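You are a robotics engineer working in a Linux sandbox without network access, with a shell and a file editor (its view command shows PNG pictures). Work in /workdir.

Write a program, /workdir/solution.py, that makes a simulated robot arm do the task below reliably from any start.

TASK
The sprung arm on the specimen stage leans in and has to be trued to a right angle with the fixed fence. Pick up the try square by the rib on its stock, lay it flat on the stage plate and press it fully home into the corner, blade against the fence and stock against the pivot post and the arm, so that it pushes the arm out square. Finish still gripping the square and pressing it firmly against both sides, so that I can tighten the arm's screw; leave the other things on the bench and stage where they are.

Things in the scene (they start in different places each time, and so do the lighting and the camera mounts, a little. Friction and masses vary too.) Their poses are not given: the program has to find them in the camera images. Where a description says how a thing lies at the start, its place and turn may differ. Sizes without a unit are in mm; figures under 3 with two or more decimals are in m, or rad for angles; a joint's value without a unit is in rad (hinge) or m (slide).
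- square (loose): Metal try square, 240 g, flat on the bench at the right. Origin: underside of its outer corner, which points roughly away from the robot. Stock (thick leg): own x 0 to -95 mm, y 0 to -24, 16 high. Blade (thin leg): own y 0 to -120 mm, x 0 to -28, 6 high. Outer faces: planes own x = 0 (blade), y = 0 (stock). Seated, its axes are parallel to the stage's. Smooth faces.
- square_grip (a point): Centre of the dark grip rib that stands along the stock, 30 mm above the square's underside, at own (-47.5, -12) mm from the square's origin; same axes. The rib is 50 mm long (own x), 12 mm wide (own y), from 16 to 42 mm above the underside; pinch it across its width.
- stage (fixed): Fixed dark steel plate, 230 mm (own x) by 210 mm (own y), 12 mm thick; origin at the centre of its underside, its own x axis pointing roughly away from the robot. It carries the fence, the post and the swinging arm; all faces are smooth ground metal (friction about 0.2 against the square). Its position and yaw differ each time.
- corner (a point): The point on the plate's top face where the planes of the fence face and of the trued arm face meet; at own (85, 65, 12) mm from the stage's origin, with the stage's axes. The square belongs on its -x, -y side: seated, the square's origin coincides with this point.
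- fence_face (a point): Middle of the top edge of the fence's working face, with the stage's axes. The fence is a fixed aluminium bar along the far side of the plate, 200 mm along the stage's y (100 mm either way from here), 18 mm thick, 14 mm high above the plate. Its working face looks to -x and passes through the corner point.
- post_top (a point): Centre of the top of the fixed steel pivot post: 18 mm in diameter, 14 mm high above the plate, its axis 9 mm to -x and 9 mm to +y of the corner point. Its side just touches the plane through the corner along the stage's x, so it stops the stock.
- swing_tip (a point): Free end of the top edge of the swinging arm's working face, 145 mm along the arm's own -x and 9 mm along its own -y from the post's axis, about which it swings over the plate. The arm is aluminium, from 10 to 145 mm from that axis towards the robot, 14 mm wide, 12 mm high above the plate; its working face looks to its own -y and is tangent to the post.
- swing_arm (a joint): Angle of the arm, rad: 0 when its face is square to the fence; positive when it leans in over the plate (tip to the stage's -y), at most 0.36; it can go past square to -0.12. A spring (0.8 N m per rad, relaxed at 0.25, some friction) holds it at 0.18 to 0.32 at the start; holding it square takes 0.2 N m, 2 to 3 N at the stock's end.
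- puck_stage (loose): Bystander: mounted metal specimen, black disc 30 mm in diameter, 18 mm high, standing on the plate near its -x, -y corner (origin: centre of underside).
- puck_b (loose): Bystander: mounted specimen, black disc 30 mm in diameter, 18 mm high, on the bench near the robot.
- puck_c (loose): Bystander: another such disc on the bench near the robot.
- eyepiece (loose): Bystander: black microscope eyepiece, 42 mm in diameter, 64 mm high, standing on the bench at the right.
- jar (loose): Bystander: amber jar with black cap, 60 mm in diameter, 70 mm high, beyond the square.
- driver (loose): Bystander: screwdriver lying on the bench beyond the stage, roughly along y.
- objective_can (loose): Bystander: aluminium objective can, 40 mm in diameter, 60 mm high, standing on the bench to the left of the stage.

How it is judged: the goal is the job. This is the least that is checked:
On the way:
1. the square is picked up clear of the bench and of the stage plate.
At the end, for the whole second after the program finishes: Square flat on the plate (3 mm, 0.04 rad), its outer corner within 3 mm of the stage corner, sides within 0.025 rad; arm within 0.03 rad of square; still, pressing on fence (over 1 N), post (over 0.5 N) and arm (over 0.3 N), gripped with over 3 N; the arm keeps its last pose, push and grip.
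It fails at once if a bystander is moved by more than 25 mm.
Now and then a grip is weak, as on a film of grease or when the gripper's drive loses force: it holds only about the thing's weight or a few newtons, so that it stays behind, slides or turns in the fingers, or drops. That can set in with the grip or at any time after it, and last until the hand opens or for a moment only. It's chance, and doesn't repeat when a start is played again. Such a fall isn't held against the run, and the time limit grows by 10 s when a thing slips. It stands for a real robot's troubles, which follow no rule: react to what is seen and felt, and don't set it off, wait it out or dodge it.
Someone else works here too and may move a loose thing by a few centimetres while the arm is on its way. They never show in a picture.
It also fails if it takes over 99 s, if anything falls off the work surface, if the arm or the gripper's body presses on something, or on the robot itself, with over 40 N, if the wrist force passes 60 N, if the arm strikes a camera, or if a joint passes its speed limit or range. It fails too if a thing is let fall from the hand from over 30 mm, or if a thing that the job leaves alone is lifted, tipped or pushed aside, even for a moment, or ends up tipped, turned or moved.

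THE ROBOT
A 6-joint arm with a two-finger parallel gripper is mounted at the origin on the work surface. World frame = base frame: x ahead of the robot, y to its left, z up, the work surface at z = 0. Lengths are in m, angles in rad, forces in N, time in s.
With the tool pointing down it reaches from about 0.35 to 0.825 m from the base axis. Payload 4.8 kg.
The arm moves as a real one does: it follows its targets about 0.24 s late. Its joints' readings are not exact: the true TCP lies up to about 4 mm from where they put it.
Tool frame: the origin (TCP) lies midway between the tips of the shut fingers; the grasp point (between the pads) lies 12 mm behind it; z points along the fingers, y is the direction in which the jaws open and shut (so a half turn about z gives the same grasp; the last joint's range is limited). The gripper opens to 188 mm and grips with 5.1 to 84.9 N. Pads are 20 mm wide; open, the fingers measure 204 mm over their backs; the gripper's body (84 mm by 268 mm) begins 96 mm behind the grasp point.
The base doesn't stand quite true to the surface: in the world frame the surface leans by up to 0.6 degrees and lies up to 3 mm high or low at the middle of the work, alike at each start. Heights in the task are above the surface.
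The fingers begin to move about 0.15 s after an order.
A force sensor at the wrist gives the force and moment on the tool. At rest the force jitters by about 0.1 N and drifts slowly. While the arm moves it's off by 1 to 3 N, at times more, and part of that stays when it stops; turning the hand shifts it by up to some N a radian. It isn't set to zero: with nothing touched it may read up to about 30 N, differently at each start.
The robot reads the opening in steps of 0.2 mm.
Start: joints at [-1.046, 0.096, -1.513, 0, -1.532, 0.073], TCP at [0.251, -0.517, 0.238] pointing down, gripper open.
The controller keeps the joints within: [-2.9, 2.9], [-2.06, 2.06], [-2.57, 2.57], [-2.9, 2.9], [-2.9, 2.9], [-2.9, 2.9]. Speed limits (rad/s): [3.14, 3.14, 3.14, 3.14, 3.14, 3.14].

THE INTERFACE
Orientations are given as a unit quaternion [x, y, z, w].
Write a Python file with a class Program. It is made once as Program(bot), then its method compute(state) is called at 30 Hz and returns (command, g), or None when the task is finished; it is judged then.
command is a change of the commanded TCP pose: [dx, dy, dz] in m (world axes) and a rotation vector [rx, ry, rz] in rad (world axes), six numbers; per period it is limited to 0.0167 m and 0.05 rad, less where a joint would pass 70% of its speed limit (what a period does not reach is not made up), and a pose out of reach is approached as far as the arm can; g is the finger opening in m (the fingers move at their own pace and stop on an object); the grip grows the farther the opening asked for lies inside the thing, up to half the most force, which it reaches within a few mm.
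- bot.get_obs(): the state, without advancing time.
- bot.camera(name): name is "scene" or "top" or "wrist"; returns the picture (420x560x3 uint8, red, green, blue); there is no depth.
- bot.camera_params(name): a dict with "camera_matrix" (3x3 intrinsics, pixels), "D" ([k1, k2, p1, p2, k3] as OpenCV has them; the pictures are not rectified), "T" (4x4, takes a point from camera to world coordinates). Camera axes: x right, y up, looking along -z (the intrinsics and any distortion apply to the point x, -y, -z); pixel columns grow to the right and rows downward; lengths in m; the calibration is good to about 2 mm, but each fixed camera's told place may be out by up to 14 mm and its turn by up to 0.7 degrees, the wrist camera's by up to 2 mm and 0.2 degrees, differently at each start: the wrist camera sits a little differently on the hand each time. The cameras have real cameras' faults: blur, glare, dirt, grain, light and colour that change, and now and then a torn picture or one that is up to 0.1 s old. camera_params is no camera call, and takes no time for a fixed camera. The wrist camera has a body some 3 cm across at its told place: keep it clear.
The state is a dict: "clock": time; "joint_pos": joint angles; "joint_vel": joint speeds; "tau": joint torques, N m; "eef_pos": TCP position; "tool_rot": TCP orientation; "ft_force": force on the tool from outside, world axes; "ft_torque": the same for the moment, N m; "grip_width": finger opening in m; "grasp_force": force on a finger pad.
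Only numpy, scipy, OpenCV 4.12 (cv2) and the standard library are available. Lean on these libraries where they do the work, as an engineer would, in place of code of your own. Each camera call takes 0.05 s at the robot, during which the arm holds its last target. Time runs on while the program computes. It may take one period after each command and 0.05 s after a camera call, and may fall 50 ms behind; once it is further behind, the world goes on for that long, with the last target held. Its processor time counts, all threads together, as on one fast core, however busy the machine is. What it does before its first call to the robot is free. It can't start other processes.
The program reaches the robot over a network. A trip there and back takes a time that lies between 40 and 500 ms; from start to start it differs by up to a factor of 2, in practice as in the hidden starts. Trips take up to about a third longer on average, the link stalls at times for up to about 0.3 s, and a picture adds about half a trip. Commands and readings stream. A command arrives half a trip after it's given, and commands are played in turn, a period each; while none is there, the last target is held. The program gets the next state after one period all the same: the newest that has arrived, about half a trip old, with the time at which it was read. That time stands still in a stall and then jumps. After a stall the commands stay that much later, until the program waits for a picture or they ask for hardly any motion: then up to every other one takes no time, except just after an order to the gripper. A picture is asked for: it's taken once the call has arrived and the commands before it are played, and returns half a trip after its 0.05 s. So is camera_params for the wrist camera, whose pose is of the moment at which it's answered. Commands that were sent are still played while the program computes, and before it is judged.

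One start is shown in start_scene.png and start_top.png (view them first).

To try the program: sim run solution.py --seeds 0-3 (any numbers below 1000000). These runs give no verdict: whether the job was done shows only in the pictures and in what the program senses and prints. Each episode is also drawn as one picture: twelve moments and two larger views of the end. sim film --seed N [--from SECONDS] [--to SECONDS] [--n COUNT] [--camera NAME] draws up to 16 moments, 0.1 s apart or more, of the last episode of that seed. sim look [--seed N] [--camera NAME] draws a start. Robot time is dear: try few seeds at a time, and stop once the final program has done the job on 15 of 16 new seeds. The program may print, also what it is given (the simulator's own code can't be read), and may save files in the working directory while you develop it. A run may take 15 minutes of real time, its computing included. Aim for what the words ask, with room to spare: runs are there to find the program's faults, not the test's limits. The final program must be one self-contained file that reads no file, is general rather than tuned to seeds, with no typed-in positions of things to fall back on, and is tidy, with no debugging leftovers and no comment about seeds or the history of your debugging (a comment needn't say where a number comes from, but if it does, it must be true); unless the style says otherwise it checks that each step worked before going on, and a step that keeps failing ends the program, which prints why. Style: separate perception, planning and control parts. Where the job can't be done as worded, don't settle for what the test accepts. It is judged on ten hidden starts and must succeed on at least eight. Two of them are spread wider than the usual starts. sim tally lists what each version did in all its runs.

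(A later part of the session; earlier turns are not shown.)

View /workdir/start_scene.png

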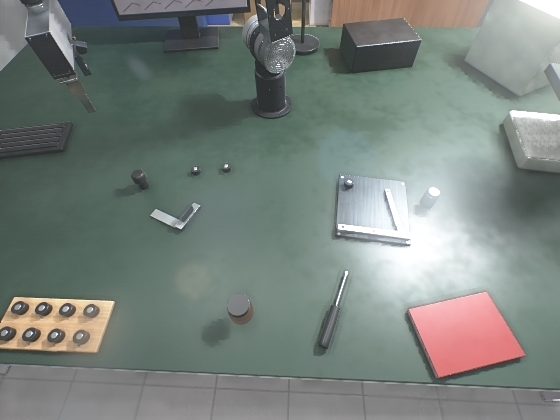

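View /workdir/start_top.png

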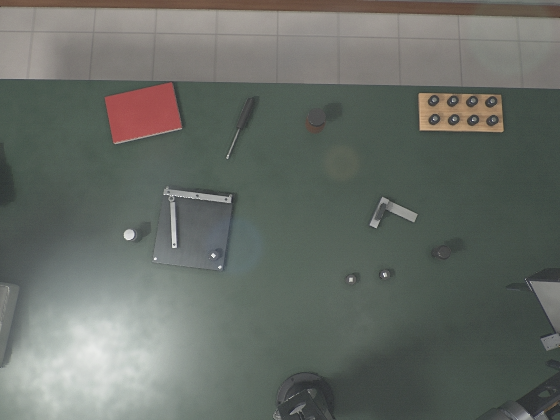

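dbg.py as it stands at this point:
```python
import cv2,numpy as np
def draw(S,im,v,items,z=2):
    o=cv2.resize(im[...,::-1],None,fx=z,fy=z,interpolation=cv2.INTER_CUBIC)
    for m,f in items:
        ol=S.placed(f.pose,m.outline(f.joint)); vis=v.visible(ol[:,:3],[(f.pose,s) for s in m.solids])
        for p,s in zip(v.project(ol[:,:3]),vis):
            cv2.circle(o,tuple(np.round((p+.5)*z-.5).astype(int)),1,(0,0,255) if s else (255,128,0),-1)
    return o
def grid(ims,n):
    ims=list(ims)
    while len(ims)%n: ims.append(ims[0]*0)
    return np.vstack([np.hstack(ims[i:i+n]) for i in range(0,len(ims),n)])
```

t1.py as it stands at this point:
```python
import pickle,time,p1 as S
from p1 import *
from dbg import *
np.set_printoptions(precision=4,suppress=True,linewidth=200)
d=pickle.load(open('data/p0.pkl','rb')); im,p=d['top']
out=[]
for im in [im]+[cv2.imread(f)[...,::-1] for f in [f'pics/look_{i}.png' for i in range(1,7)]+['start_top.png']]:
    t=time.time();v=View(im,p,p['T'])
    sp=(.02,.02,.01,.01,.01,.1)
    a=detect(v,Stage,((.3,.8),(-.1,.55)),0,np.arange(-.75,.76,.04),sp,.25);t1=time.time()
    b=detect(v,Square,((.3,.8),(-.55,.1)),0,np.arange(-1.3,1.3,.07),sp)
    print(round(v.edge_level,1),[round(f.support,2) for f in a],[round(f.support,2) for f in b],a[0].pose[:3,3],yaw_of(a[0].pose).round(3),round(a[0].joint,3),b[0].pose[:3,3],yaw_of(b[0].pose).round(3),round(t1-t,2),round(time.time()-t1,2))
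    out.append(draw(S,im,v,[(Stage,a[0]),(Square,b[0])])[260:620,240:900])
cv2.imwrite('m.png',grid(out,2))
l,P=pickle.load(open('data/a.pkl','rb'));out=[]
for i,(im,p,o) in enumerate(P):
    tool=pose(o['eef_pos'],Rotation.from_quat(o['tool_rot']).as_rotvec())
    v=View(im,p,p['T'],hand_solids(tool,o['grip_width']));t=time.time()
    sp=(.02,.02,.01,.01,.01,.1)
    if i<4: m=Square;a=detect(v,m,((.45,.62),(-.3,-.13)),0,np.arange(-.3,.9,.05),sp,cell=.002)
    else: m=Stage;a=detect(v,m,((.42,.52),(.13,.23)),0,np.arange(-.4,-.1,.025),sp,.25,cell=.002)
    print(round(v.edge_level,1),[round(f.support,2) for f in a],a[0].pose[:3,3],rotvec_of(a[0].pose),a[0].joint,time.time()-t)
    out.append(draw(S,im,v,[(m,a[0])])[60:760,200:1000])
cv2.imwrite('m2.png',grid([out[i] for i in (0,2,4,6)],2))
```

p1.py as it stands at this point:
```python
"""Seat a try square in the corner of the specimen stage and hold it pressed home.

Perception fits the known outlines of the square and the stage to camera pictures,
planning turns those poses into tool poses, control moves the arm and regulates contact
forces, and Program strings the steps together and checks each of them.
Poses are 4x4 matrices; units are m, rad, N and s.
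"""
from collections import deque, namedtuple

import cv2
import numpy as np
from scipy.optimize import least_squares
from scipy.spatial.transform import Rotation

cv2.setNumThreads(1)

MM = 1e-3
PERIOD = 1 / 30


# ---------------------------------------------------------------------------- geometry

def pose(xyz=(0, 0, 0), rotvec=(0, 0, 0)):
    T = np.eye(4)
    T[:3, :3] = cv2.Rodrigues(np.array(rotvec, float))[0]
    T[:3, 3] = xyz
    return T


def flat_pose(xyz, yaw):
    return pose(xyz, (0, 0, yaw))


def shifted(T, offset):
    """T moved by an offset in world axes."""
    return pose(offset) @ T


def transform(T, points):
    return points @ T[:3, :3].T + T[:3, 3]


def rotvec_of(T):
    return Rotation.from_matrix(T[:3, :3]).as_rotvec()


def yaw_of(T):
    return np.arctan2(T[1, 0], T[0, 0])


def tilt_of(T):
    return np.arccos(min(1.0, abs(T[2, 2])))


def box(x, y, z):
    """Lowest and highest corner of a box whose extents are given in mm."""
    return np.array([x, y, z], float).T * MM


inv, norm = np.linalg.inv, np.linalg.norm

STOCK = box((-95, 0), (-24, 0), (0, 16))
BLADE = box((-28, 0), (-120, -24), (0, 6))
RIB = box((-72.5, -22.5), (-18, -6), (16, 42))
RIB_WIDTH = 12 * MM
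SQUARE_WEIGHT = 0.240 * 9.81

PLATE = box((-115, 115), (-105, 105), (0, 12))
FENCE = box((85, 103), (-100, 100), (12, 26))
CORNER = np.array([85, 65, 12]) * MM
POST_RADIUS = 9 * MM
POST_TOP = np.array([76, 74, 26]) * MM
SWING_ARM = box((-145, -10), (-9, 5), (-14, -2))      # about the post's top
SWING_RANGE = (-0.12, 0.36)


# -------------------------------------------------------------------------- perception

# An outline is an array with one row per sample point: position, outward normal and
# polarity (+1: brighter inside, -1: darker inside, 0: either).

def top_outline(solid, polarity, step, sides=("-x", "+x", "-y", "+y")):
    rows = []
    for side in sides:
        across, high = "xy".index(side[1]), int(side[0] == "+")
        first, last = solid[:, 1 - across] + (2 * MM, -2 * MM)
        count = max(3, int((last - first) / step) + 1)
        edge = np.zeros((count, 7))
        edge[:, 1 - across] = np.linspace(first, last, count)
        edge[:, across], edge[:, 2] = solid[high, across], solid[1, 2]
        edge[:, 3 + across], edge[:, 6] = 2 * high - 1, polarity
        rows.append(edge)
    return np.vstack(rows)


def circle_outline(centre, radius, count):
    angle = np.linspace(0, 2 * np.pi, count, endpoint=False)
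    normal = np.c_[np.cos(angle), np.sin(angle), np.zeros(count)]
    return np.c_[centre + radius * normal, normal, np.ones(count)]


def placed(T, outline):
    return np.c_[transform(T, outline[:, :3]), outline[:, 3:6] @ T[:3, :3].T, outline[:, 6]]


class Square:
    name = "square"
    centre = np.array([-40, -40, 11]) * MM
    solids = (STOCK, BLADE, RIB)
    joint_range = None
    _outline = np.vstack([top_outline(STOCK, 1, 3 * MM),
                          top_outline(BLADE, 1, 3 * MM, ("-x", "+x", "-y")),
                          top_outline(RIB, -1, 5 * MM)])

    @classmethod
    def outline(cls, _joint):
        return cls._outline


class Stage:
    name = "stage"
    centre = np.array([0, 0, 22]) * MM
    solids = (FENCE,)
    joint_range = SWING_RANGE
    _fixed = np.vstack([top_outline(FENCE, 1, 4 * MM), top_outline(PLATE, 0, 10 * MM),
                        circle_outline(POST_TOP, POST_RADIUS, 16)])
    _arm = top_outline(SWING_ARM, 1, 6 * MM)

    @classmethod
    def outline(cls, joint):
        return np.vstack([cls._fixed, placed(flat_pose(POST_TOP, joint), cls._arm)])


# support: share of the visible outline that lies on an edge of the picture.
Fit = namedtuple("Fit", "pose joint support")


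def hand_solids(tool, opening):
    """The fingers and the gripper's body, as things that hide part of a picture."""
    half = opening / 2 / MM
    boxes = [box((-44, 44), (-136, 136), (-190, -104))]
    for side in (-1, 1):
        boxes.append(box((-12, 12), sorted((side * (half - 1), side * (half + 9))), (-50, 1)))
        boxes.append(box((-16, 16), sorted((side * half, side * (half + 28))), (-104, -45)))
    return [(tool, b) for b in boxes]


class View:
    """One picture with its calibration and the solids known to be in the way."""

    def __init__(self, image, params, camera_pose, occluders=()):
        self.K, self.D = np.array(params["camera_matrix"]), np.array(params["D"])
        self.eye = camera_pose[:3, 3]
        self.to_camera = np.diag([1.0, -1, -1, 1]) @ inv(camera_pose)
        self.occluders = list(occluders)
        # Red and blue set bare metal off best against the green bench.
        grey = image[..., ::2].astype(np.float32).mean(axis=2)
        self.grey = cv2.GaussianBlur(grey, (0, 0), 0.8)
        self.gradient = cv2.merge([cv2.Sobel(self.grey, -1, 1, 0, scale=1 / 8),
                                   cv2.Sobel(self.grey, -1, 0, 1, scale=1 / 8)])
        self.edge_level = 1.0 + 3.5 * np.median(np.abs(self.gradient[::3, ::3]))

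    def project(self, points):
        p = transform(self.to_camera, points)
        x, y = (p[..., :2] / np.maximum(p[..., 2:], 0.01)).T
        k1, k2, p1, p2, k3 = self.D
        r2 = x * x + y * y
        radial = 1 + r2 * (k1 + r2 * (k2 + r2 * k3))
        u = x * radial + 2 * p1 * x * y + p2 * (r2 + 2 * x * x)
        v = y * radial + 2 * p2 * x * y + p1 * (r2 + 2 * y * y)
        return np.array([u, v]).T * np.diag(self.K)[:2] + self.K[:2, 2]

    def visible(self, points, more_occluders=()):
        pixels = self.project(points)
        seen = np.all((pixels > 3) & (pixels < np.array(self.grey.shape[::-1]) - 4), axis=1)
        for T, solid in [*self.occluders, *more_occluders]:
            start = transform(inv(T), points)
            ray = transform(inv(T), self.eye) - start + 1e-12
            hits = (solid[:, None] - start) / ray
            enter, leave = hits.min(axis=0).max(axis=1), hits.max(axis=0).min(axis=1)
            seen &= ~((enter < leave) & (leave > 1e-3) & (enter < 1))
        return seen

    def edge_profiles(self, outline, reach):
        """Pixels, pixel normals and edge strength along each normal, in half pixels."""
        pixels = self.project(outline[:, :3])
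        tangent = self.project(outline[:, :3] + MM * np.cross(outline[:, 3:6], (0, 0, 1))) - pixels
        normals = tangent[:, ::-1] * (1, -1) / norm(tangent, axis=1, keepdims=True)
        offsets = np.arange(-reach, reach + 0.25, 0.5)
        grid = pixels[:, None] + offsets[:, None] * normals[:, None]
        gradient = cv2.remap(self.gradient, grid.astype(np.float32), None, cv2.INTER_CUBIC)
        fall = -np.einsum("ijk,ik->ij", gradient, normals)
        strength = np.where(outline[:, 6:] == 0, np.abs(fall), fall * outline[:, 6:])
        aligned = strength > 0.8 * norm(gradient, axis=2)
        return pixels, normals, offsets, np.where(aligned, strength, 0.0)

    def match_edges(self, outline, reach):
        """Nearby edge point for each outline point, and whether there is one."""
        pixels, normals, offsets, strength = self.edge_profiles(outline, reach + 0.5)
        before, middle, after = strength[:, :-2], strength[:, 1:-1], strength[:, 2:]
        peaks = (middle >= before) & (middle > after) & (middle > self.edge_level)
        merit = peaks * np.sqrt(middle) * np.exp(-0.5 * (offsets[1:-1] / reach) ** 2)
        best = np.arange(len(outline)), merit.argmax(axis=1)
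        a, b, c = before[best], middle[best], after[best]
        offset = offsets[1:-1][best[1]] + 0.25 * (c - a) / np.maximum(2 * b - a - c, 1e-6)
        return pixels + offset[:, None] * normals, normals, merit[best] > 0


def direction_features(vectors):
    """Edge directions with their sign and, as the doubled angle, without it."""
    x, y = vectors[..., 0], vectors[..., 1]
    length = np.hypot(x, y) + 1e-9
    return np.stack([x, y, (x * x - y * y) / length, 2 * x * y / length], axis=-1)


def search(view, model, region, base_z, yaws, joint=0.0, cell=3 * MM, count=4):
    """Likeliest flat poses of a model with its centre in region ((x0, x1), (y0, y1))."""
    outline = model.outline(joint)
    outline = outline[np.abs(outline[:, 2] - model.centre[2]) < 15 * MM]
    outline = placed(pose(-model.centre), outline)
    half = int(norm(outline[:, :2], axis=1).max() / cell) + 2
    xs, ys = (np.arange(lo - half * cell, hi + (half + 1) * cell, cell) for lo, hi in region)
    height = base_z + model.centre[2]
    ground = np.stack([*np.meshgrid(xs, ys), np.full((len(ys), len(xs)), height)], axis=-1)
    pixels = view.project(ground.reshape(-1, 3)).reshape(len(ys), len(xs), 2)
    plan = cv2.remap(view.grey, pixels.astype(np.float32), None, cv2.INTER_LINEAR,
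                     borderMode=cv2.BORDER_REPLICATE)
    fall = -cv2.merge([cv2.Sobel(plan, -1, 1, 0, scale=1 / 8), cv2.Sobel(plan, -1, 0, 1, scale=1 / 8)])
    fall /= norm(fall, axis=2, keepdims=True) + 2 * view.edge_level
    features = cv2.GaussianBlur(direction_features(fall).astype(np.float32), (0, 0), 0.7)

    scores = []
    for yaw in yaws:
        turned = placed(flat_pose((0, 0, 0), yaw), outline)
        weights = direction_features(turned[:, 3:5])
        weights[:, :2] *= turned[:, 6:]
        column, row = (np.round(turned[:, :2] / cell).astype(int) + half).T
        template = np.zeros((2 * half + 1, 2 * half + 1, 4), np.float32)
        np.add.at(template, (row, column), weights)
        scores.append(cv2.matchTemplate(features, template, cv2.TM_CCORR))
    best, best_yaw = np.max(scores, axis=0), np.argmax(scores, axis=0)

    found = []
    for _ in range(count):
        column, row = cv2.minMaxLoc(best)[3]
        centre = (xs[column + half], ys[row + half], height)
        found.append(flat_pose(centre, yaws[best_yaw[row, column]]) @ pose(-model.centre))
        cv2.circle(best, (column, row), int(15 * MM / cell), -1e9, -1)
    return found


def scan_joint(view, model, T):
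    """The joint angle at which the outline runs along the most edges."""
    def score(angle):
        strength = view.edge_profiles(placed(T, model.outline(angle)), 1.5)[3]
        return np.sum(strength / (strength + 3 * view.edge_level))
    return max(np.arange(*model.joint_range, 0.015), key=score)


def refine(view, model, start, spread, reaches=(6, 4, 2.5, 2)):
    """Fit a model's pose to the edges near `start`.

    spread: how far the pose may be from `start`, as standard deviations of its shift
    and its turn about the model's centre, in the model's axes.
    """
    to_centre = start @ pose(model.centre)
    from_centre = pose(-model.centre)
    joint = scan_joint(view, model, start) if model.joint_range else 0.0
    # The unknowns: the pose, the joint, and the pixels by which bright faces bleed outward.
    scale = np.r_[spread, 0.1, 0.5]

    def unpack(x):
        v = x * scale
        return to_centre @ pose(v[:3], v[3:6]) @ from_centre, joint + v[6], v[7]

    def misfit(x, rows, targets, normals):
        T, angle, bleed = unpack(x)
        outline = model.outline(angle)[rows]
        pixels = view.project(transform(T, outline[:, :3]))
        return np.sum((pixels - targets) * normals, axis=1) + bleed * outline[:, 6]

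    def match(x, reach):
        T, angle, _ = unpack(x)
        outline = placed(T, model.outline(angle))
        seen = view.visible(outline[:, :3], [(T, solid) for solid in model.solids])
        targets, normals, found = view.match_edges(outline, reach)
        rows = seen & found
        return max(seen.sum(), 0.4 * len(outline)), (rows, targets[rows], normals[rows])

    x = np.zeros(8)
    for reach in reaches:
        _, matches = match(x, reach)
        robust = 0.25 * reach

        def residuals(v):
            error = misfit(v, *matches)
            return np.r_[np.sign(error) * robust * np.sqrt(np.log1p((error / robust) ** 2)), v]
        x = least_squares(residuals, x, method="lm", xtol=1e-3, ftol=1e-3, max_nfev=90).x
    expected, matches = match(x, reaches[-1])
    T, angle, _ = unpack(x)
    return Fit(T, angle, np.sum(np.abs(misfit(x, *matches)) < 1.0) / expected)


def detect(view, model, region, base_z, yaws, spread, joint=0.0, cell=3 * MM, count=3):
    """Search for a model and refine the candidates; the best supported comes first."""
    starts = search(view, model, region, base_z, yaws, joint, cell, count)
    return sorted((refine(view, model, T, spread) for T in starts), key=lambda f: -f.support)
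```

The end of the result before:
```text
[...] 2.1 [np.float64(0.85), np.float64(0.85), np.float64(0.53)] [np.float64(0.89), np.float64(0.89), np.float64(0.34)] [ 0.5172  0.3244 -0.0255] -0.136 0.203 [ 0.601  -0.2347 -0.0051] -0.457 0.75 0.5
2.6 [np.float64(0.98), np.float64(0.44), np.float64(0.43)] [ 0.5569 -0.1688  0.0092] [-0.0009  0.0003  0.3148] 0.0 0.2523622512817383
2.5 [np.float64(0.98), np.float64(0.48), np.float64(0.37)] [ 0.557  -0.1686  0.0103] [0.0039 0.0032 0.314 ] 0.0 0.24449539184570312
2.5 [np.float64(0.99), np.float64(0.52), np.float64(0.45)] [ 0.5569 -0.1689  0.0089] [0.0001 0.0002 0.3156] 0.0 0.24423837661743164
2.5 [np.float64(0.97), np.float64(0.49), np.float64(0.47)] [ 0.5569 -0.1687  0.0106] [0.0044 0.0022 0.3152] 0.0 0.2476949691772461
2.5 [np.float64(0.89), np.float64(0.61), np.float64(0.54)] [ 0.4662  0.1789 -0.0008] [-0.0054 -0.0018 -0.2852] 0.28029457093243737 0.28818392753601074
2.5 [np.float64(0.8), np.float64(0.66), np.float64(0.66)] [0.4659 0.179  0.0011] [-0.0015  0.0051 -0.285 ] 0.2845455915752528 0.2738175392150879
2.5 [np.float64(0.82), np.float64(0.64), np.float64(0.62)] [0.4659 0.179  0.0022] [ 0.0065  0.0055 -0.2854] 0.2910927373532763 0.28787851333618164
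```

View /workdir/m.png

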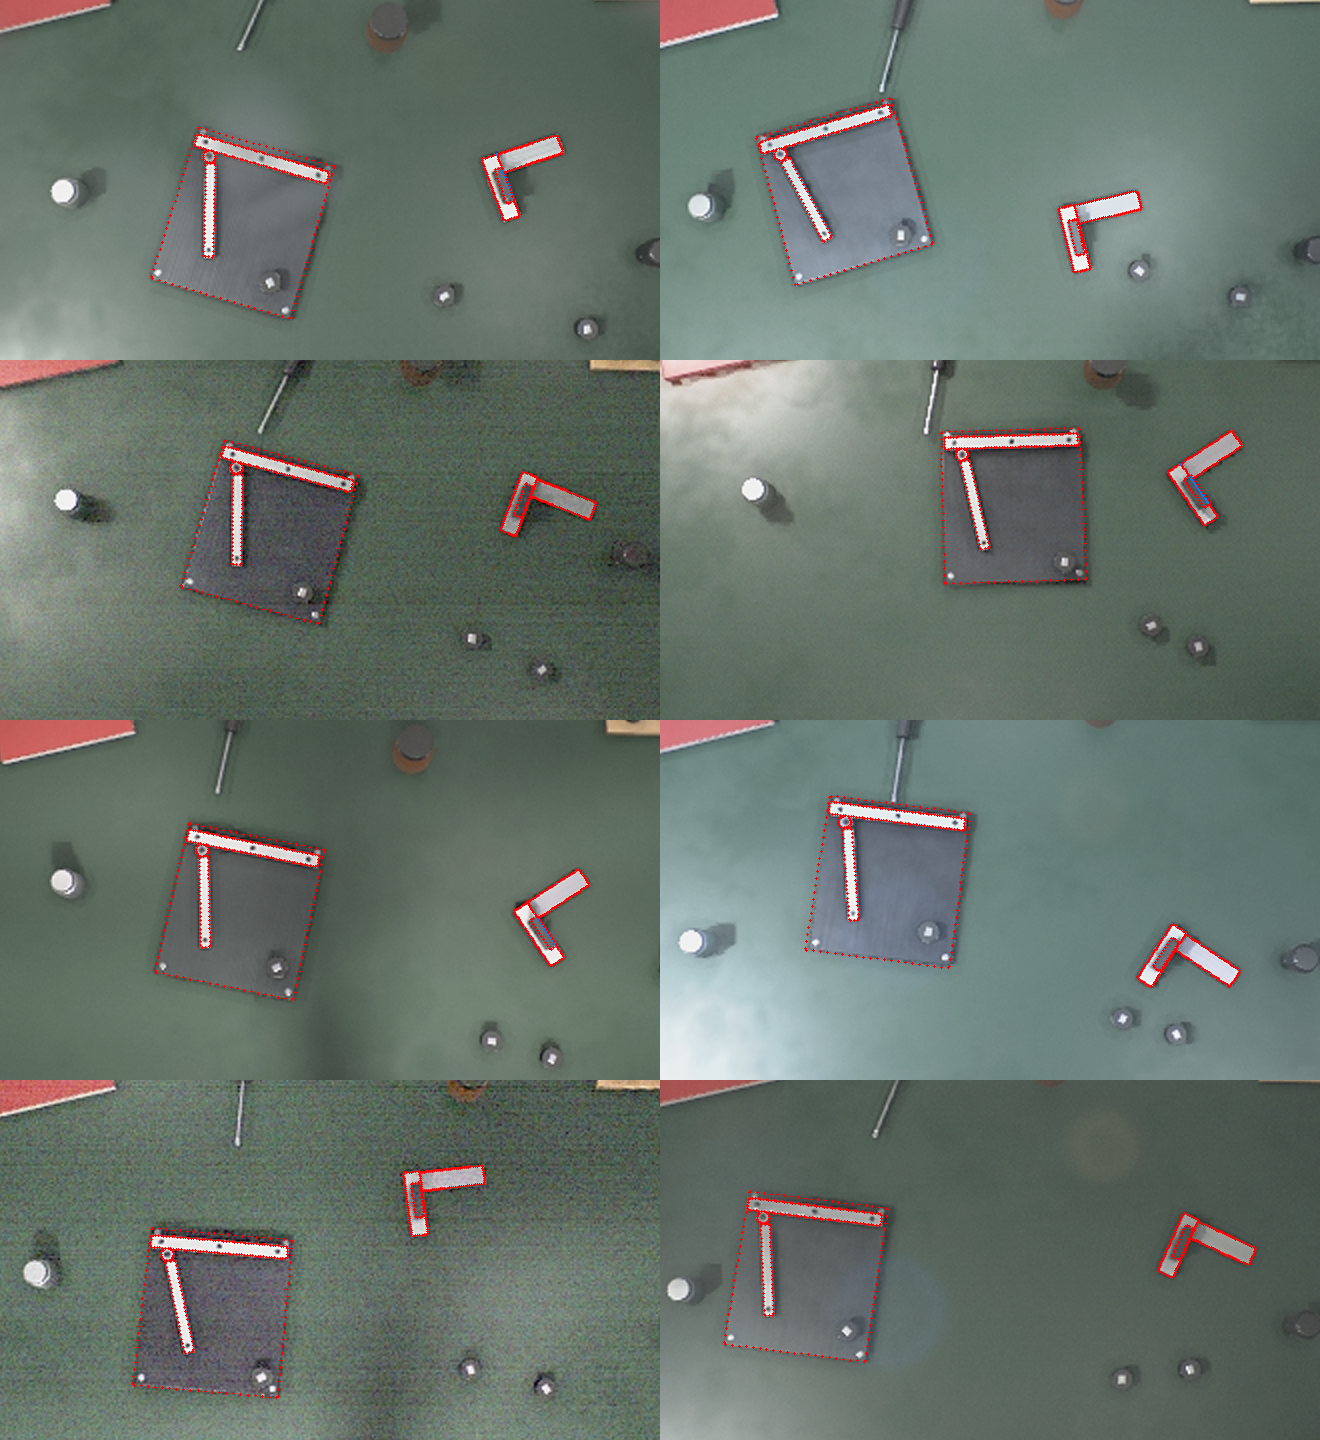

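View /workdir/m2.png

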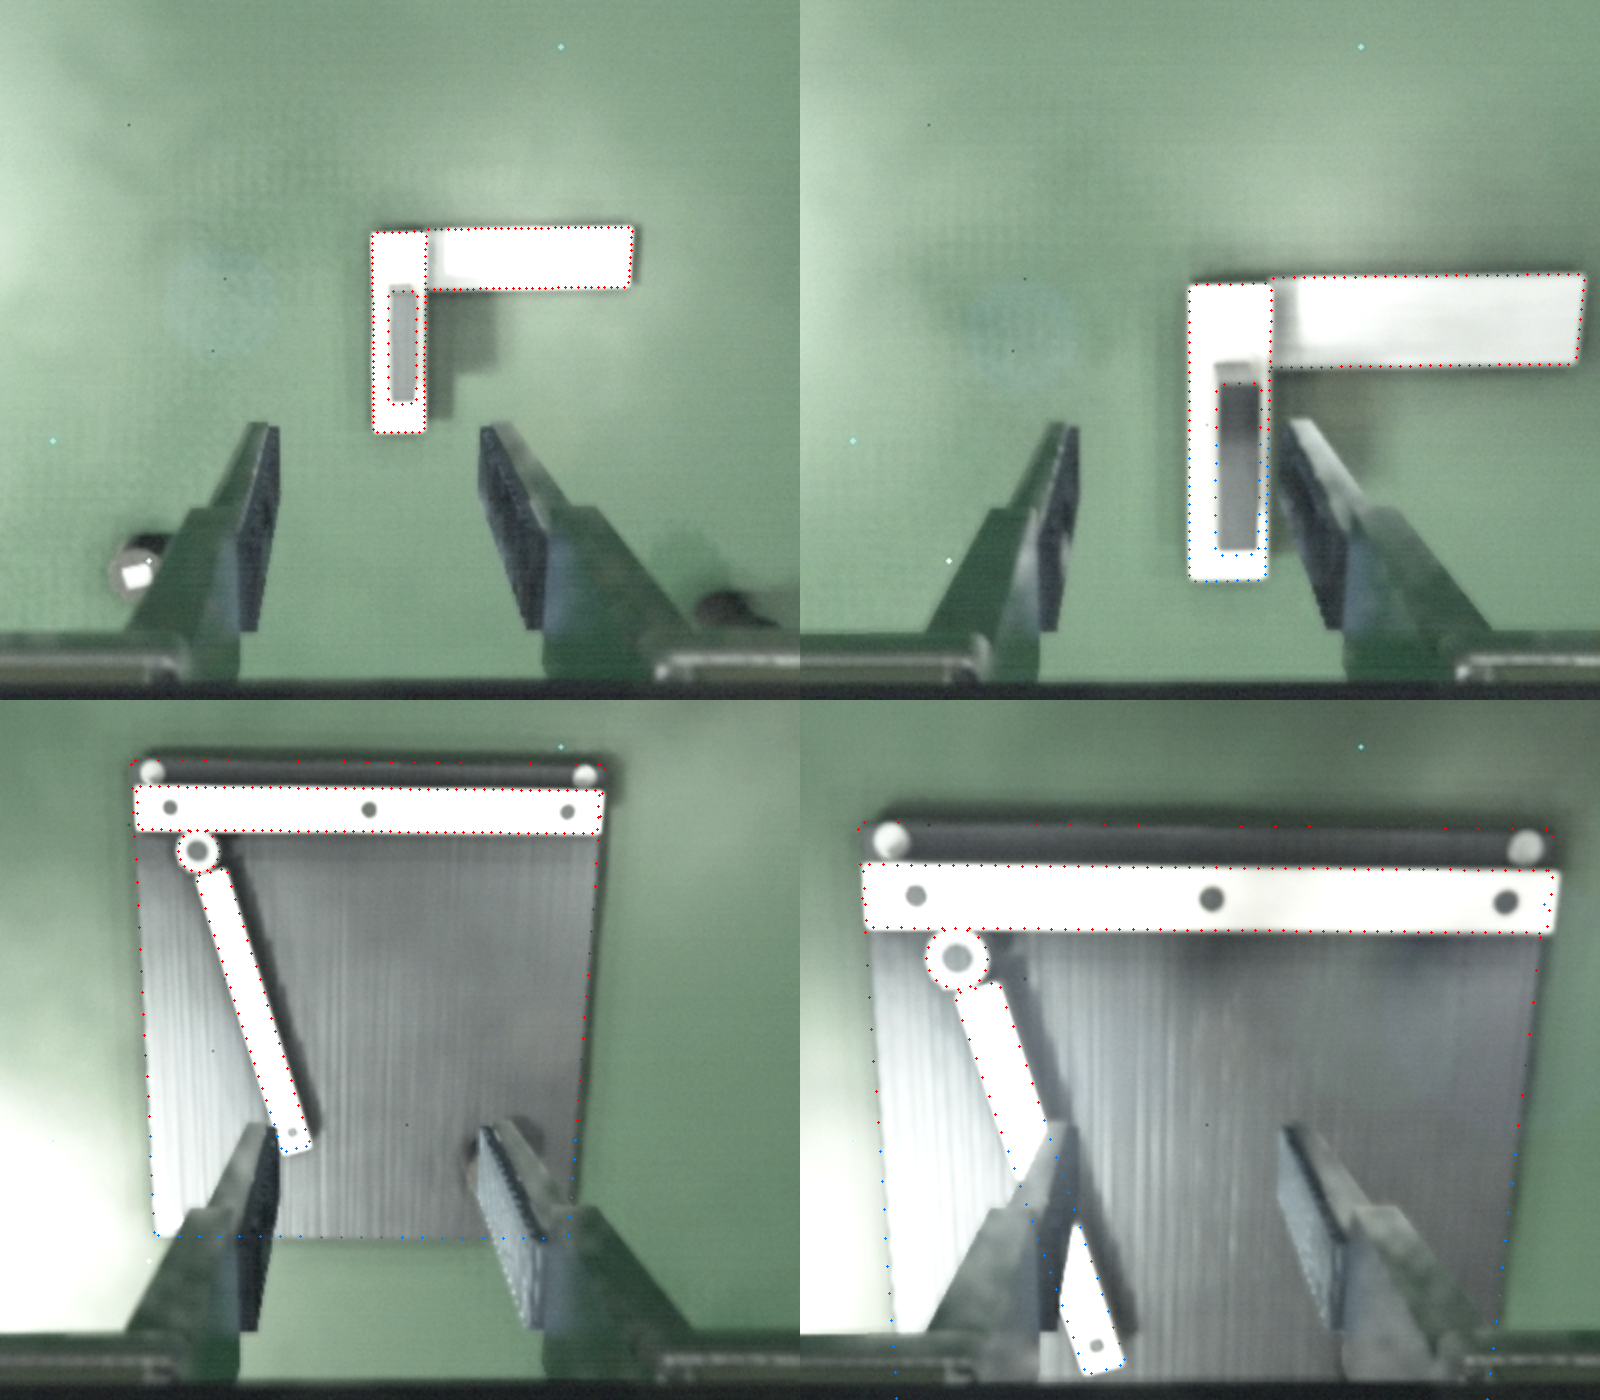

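```bash
cd /workdir; sed -i 's/box((-44, 44), (-136, 136), (-190, -104))/box((-42, 42), (-134, 134), (-190, -140))/; s/(-104, -45)/(-140, -45)/' p1.py
cat > t2.py <<'E'
import pickle,time,p1 as S
from p1 import *
from dbg import *
np.set_printoptions(precision=4,suppress=True,linewidth=200)
l,P=pickle.load(open('data/a.pkl','rb'));out=[]
for i,(im,p,o) in enumerate(P):
    tool=pose(o['eef_pos'],Rotation.from_quat(o['tool_rot']).as_rotvec())
    v=View(im,p,p['T'],hand_solids(tool,o['grip_width']));t=time.time()
    sp=(.02,.02,.01,.01,.01,.1)
    for z in (-.005,0,.009,.02):
      if i<4: m=Square;a=search(v,m,((.45,.62),(-.3,-.13)),z,np.arange(-.3,.9,.05),cell=.002)
      else: m=Stage;a=search(v,m,((.42,.52),(.13,.23)),z,np.arange(-.4,-.1,.025),.25,cell=.002)
      f=refine(v,m,a[0],sp,(14,10,6,4,2.5,2))
      print(i,z,round(f.support,2),f.pose[:3,3],rotvec_of(f.pose),round(f.joint,3))
      if z==.009: out.append(draw(S,im,v,[(m,f)])[60:760,200:1000])
cv2.imwrite('m2.png',grid([out[i] for i in (2,4,5,6)],2))
E
OMP_NUM_THREADS=1 python3 t2.py
```

View /workdir/m2.png

```text
0 -0.005 0.98 [ 0.5568 -0.1689  0.009 ] [-0.001   0.0003  0.3148] 0.0
0 0 0.98 [ 0.5569 -0.1688  0.0092] [-0.0009  0.0003  0.3149] 0.0
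0 0.009 0.98 [ 0.5569 -0.1688  0.0095] [-0.0001  0.0004  0.3148] 0.0
0 0.02 0.97 [ 0.5569 -0.1687  0.0099] [0.0009 0.0007 0.3146] 0.0
1 -0.005 0.97 [ 0.5568 -0.169   0.008 ] [-0.0041  0.      0.3146] 0.0
1 0 0.97 [ 0.5568 -0.169   0.0081] [-0.0039 -0.0001  0.3146] 0.0
1 0.009 0.96 [ 0.5569 -0.169   0.0082] [-0.0035 -0.0001  0.3145] 0.0
1 0.02 0.96 [ 0.5569 -0.169   0.0084] [-0.0029  0.      0.3145] 0.0
2 -0.005 0.97 [ 0.5569 -0.1691  0.0082] [-0.0001 -0.0032  0.3148] 0.0
2 0 0.97 [ 0.5569 -0.1691  0.0082] [-0.     -0.0033  0.3148] 0.0
2 0.009 0.97 [ 0.5569 -0.1691  0.0083] [ 0.0001 -0.0034  0.3148] 0.0
2 0.02 0.97 [ 0.5569 -0.1691  0.0083] [ 0.0003 -0.0034  0.3147] 0.0
3 -0.005 0.98 [ 0.5569 -0.1691  0.0084] [-0.0015  0.0005  0.314 ] 0.0
3 0 0.98 [ 0.5569 -0.1691  0.0085] [-0.0014  0.0004  0.314 ] 0.0
3 0.009 0.98 [ 0.5569 -0.169   0.0087] [-0.0009  0.0005  0.314 ] 0.0
3 0.02 0.98 [ 0.557  -0.169   0.0089] [-0.0002  0.0004  0.3138] 0.0
4 -0.005 0.88 [ 0.4662  0.1789 -0.0007] [-0.003  -0.0028 -0.285 ] 0.28
4 0 0.88 [ 0.4663  0.1789 -0.0007] [-0.0028 -0.0032 -0.285 ] 0.28
4 0.009 0.88 [ 0.4662  0.1789 -0.0007] [-0.0027 -0.0031 -0.285 ] 0.28
4 0.02 0.88 [ 0.4663  0.1789 -0.0006] [-0.0024 -0.0036 -0.285 ] 0.28
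5 -0.005 0.83 [0.4657 0.179  0.0015] [ 0.0018  0.009  -0.2849] 0.286
5 0 0.82 [0.4657 0.179  0.0015] [ 0.0021  0.0092 -0.2849] 0.286
5 0.009 0.82 [0.4657 0.179  0.0016] [ 0.0026  0.0094 -0.285 ] 0.286
5 0.02 0.82 [0.4657 0.179  0.0017] [ 0.003   0.0095 -0.285 ] 0.286
6 -0.005 0.81 [0.466  0.1789 0.0018] [ 0.0038  0.0031 -0.285 ] 0.288
6 0 0.81 [0.466  0.1789 0.0018] [ 0.0042  0.0032 -0.285 ] 0.288
6 0.009 0.81 [0.466  0.179  0.0019] [ 0.0048  0.0038 -0.2851] 0.289
6 0.02 0.79 [0.4658 0.1783 0.0051] [ 0.0015  0.012  -0.2844] 0.29
```

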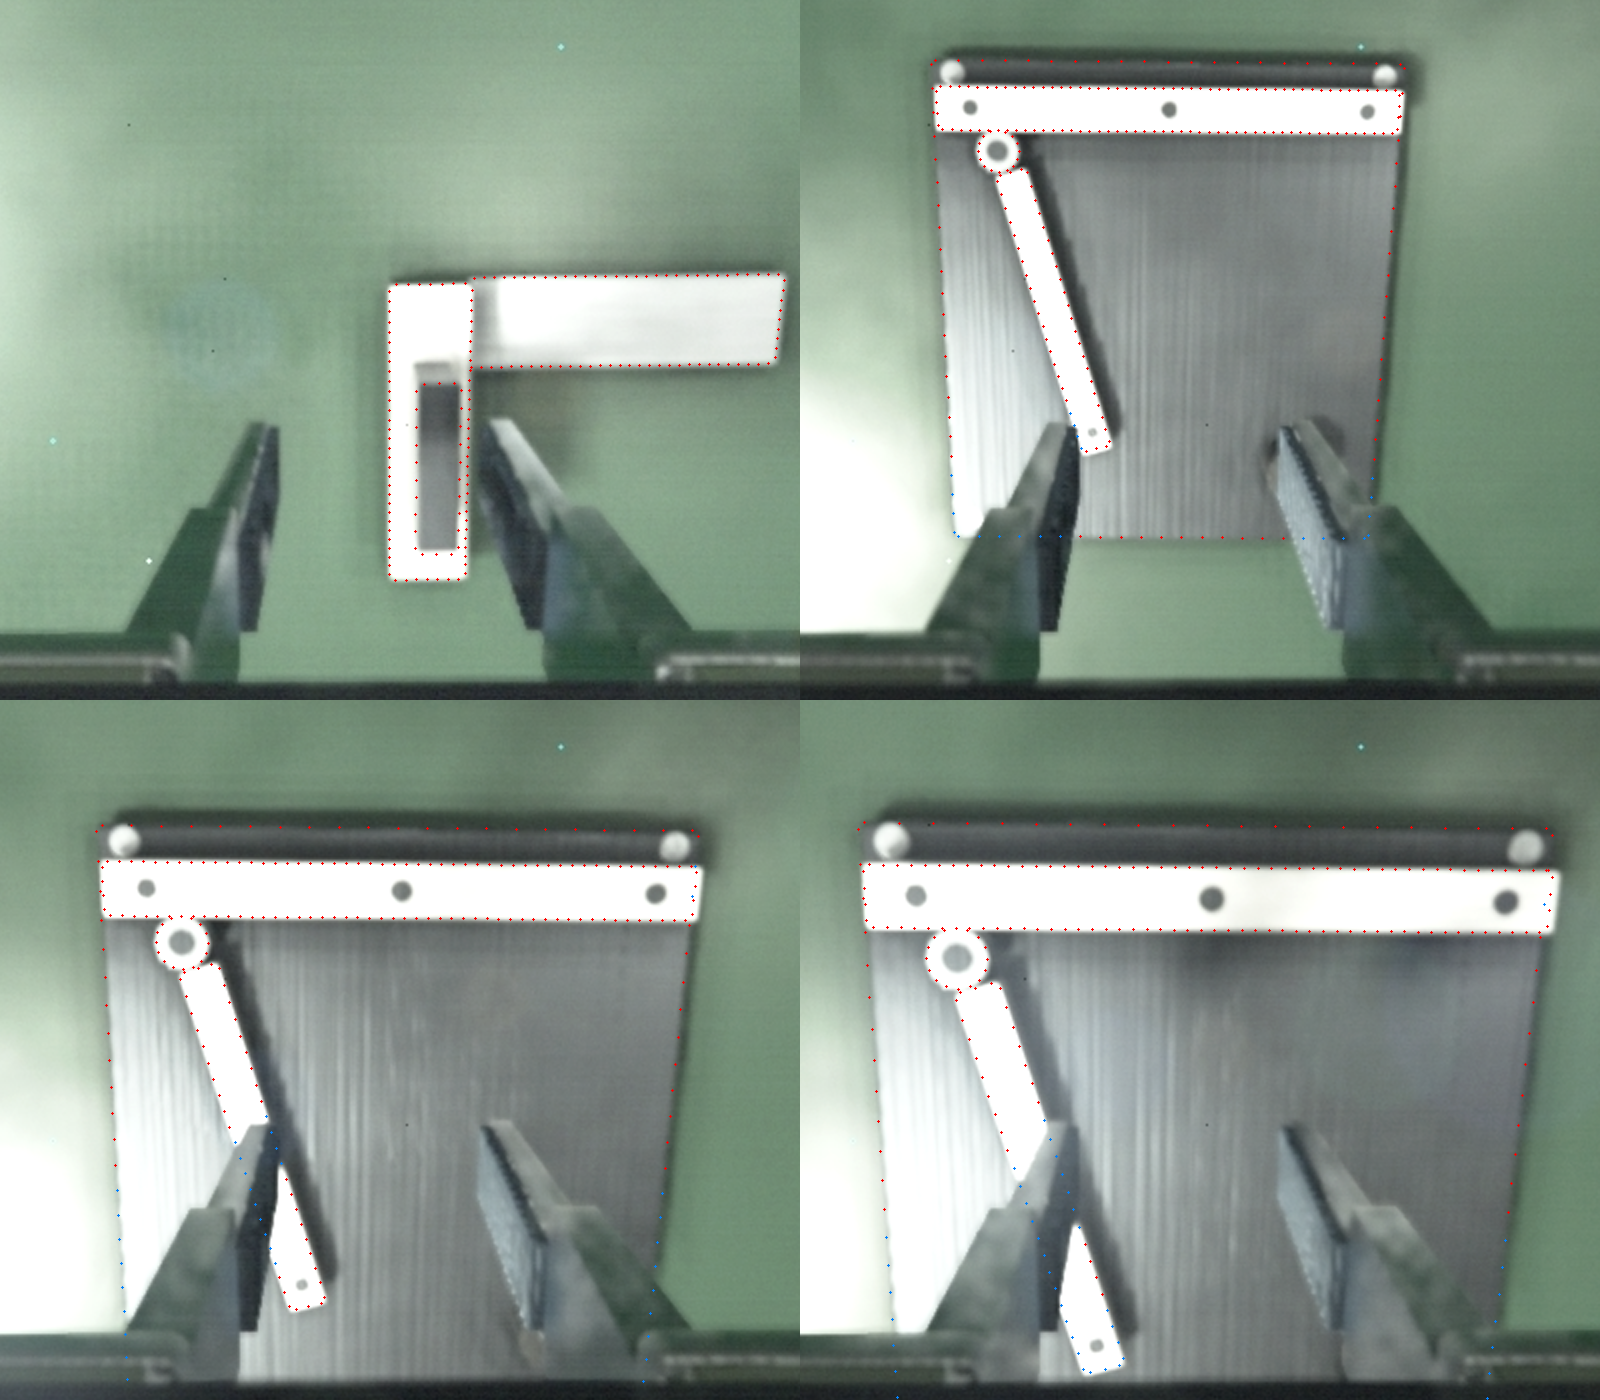

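```bash
cd /workdir; cat > t2.py <<'E'
import pickle,time,p1 as S
from p1 import *
from dbg import *
np.set_printoptions(precision=4,suppress=True,linewidth=200)
l,P=pickle.load(open('data/a.pkl','rb'));out=[]
for off in (0,-2,-3,-5):
  F=box((85,103),(-100+off,100+off),(12,26))
  for plate in (0,1):
   Stage._fixed=np.vstack([top_outline(F,1,4*MM),circle_outline(POST_TOP,POST_RADIUS,16)]+[top_outline(PLATE,0,10*MM)]*plate)
   for i,(im,p,o) in enumerate(P):
    if i<4: continue
    tool=pose(o['eef_pos'],Rotation.from_quat(o['tool_rot']).as_rotvec())
    v=View(im,p,p['T'],hand_solids(tool,o['grip_width']));t=time.time()
    sp=(.02,.02,.01,.01,.01,.1);m=Stage
    f=refine(v,m,flat_pose((.466,.179,.005),-.285),sp,(14,10,6,4,2.5,2))
    print(off,plate,i,round(f.support,2),f.pose[:3,3],rotvec_of(f.pose),round(f.joint,3))
    if off==0 and not plate:
        # metric plan view at the fence's top
        xs=np.arange(125,-125,-.25)*MM; X,Y=np.meshgrid(xs,xs,indexing='ij')
        u=v.project(transform(f.pose,np.stack([X,Y,X*0+.026],-1).reshape(-1,3))).reshape(1000,1000,2).astype('f')
        out.append(draw(S,im,v,[(m,f)],3)[100:1000,300:1500])
cv2.imwrite('m2.png',grid(out[::2],1))
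E
OMP_NUM_THREADS=1 python3 t2.py
```

View /workdir/m2.png

```text
0 0 4 0.96 [0.466  0.1786 0.0032] [-0.0001 -0.0018 -0.2852] 0.284
0 0 5 0.96 [0.4661 0.1785 0.0035] [ 0.003 -0.002 -0.286] 0.286
0 0 6 0.95 [0.4661 0.1784 0.0043] [ 0.007   0.0005 -0.2862] 0.289
0 1 4 0.88 [ 0.4662  0.1789 -0.0007] [-0.0029 -0.003  -0.285 ] 0.28
0 1 5 0.82 [0.4657 0.179  0.0016] [ 0.0024  0.0094 -0.2849] 0.286
0 1 6 0.81 [0.466  0.179  0.0019] [ 0.0045  0.0036 -0.2851] 0.289
-2 0 4 0.92 [0.4662 0.1793 0.0002] [ 0.0041  0.004  -0.2849] 0.284
-2 0 5 0.92 [0.4659 0.1792 0.0016] [ 0.0095  0.0077 -0.2858] 0.287
-2 0 6 0.92 [0.4661 0.1791 0.0014] [ 0.0088  0.0003 -0.2858] 0.288
-2 1 4 0.88 [ 0.4662  0.1789 -0.0011] [-0.0049  0.0003 -0.2851] 0.28
-2 1 5 0.83 [0.4656 0.179  0.0011] [ 0.      0.0122 -0.2846] 0.286
-2 1 6 0.81 [0.4659 0.1789 0.0012] [-0.0003  0.0054 -0.2842] 0.287
-3 0 4 0.91 [ 0.4665  0.1797 -0.0029] [ 0.0016  0.0008 -0.2851] 0.284
-3 0 5 0.91 [ 0.4659  0.1796 -0.0005] [ 0.0079  0.0048 -0.286 ] 0.287
-3 0 6 0.91 [ 0.4661  0.1794 -0.    ] [ 0.0091  0.0005 -0.2857] 0.288
-3 1 4 0.86 [ 0.4662  0.1789 -0.001 ] [-0.0039 -0.0005 -0.2851] 0.28
-3 1 5 0.82 [0.4656 0.179  0.0012] [ 0.0003  0.0114 -0.2847] 0.286
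-3 1 6 0.79 [0.4659 0.1789 0.0012] [-0.0008  0.0048 -0.2842] 0.287
-5 0 4 0.91 [ 0.4668  0.1804 -0.0072] [ 0.0017  0.0011 -0.2854] 0.285
-5 0 5 0.89 [ 0.466   0.1803 -0.0044] [ 0.0055  0.0015 -0.2862] 0.286
-5 0 6 0.91 [ 0.4661  0.1801 -0.003 ] [ 0.009   0.0008 -0.2859] 0.288
-5 1 4 0.85 [ 0.4662  0.1789 -0.0009] [-0.0034 -0.0013 -0.2853] 0.279
-5 1 5 0.81 [0.4657 0.1789 0.0013] [ 0.0004  0.01   -0.2846] 0.285
-5 1 6 0.79 [0.4659 0.1789 0.0014] [ 0.0009  0.0035 -0.2849] 0.287
```

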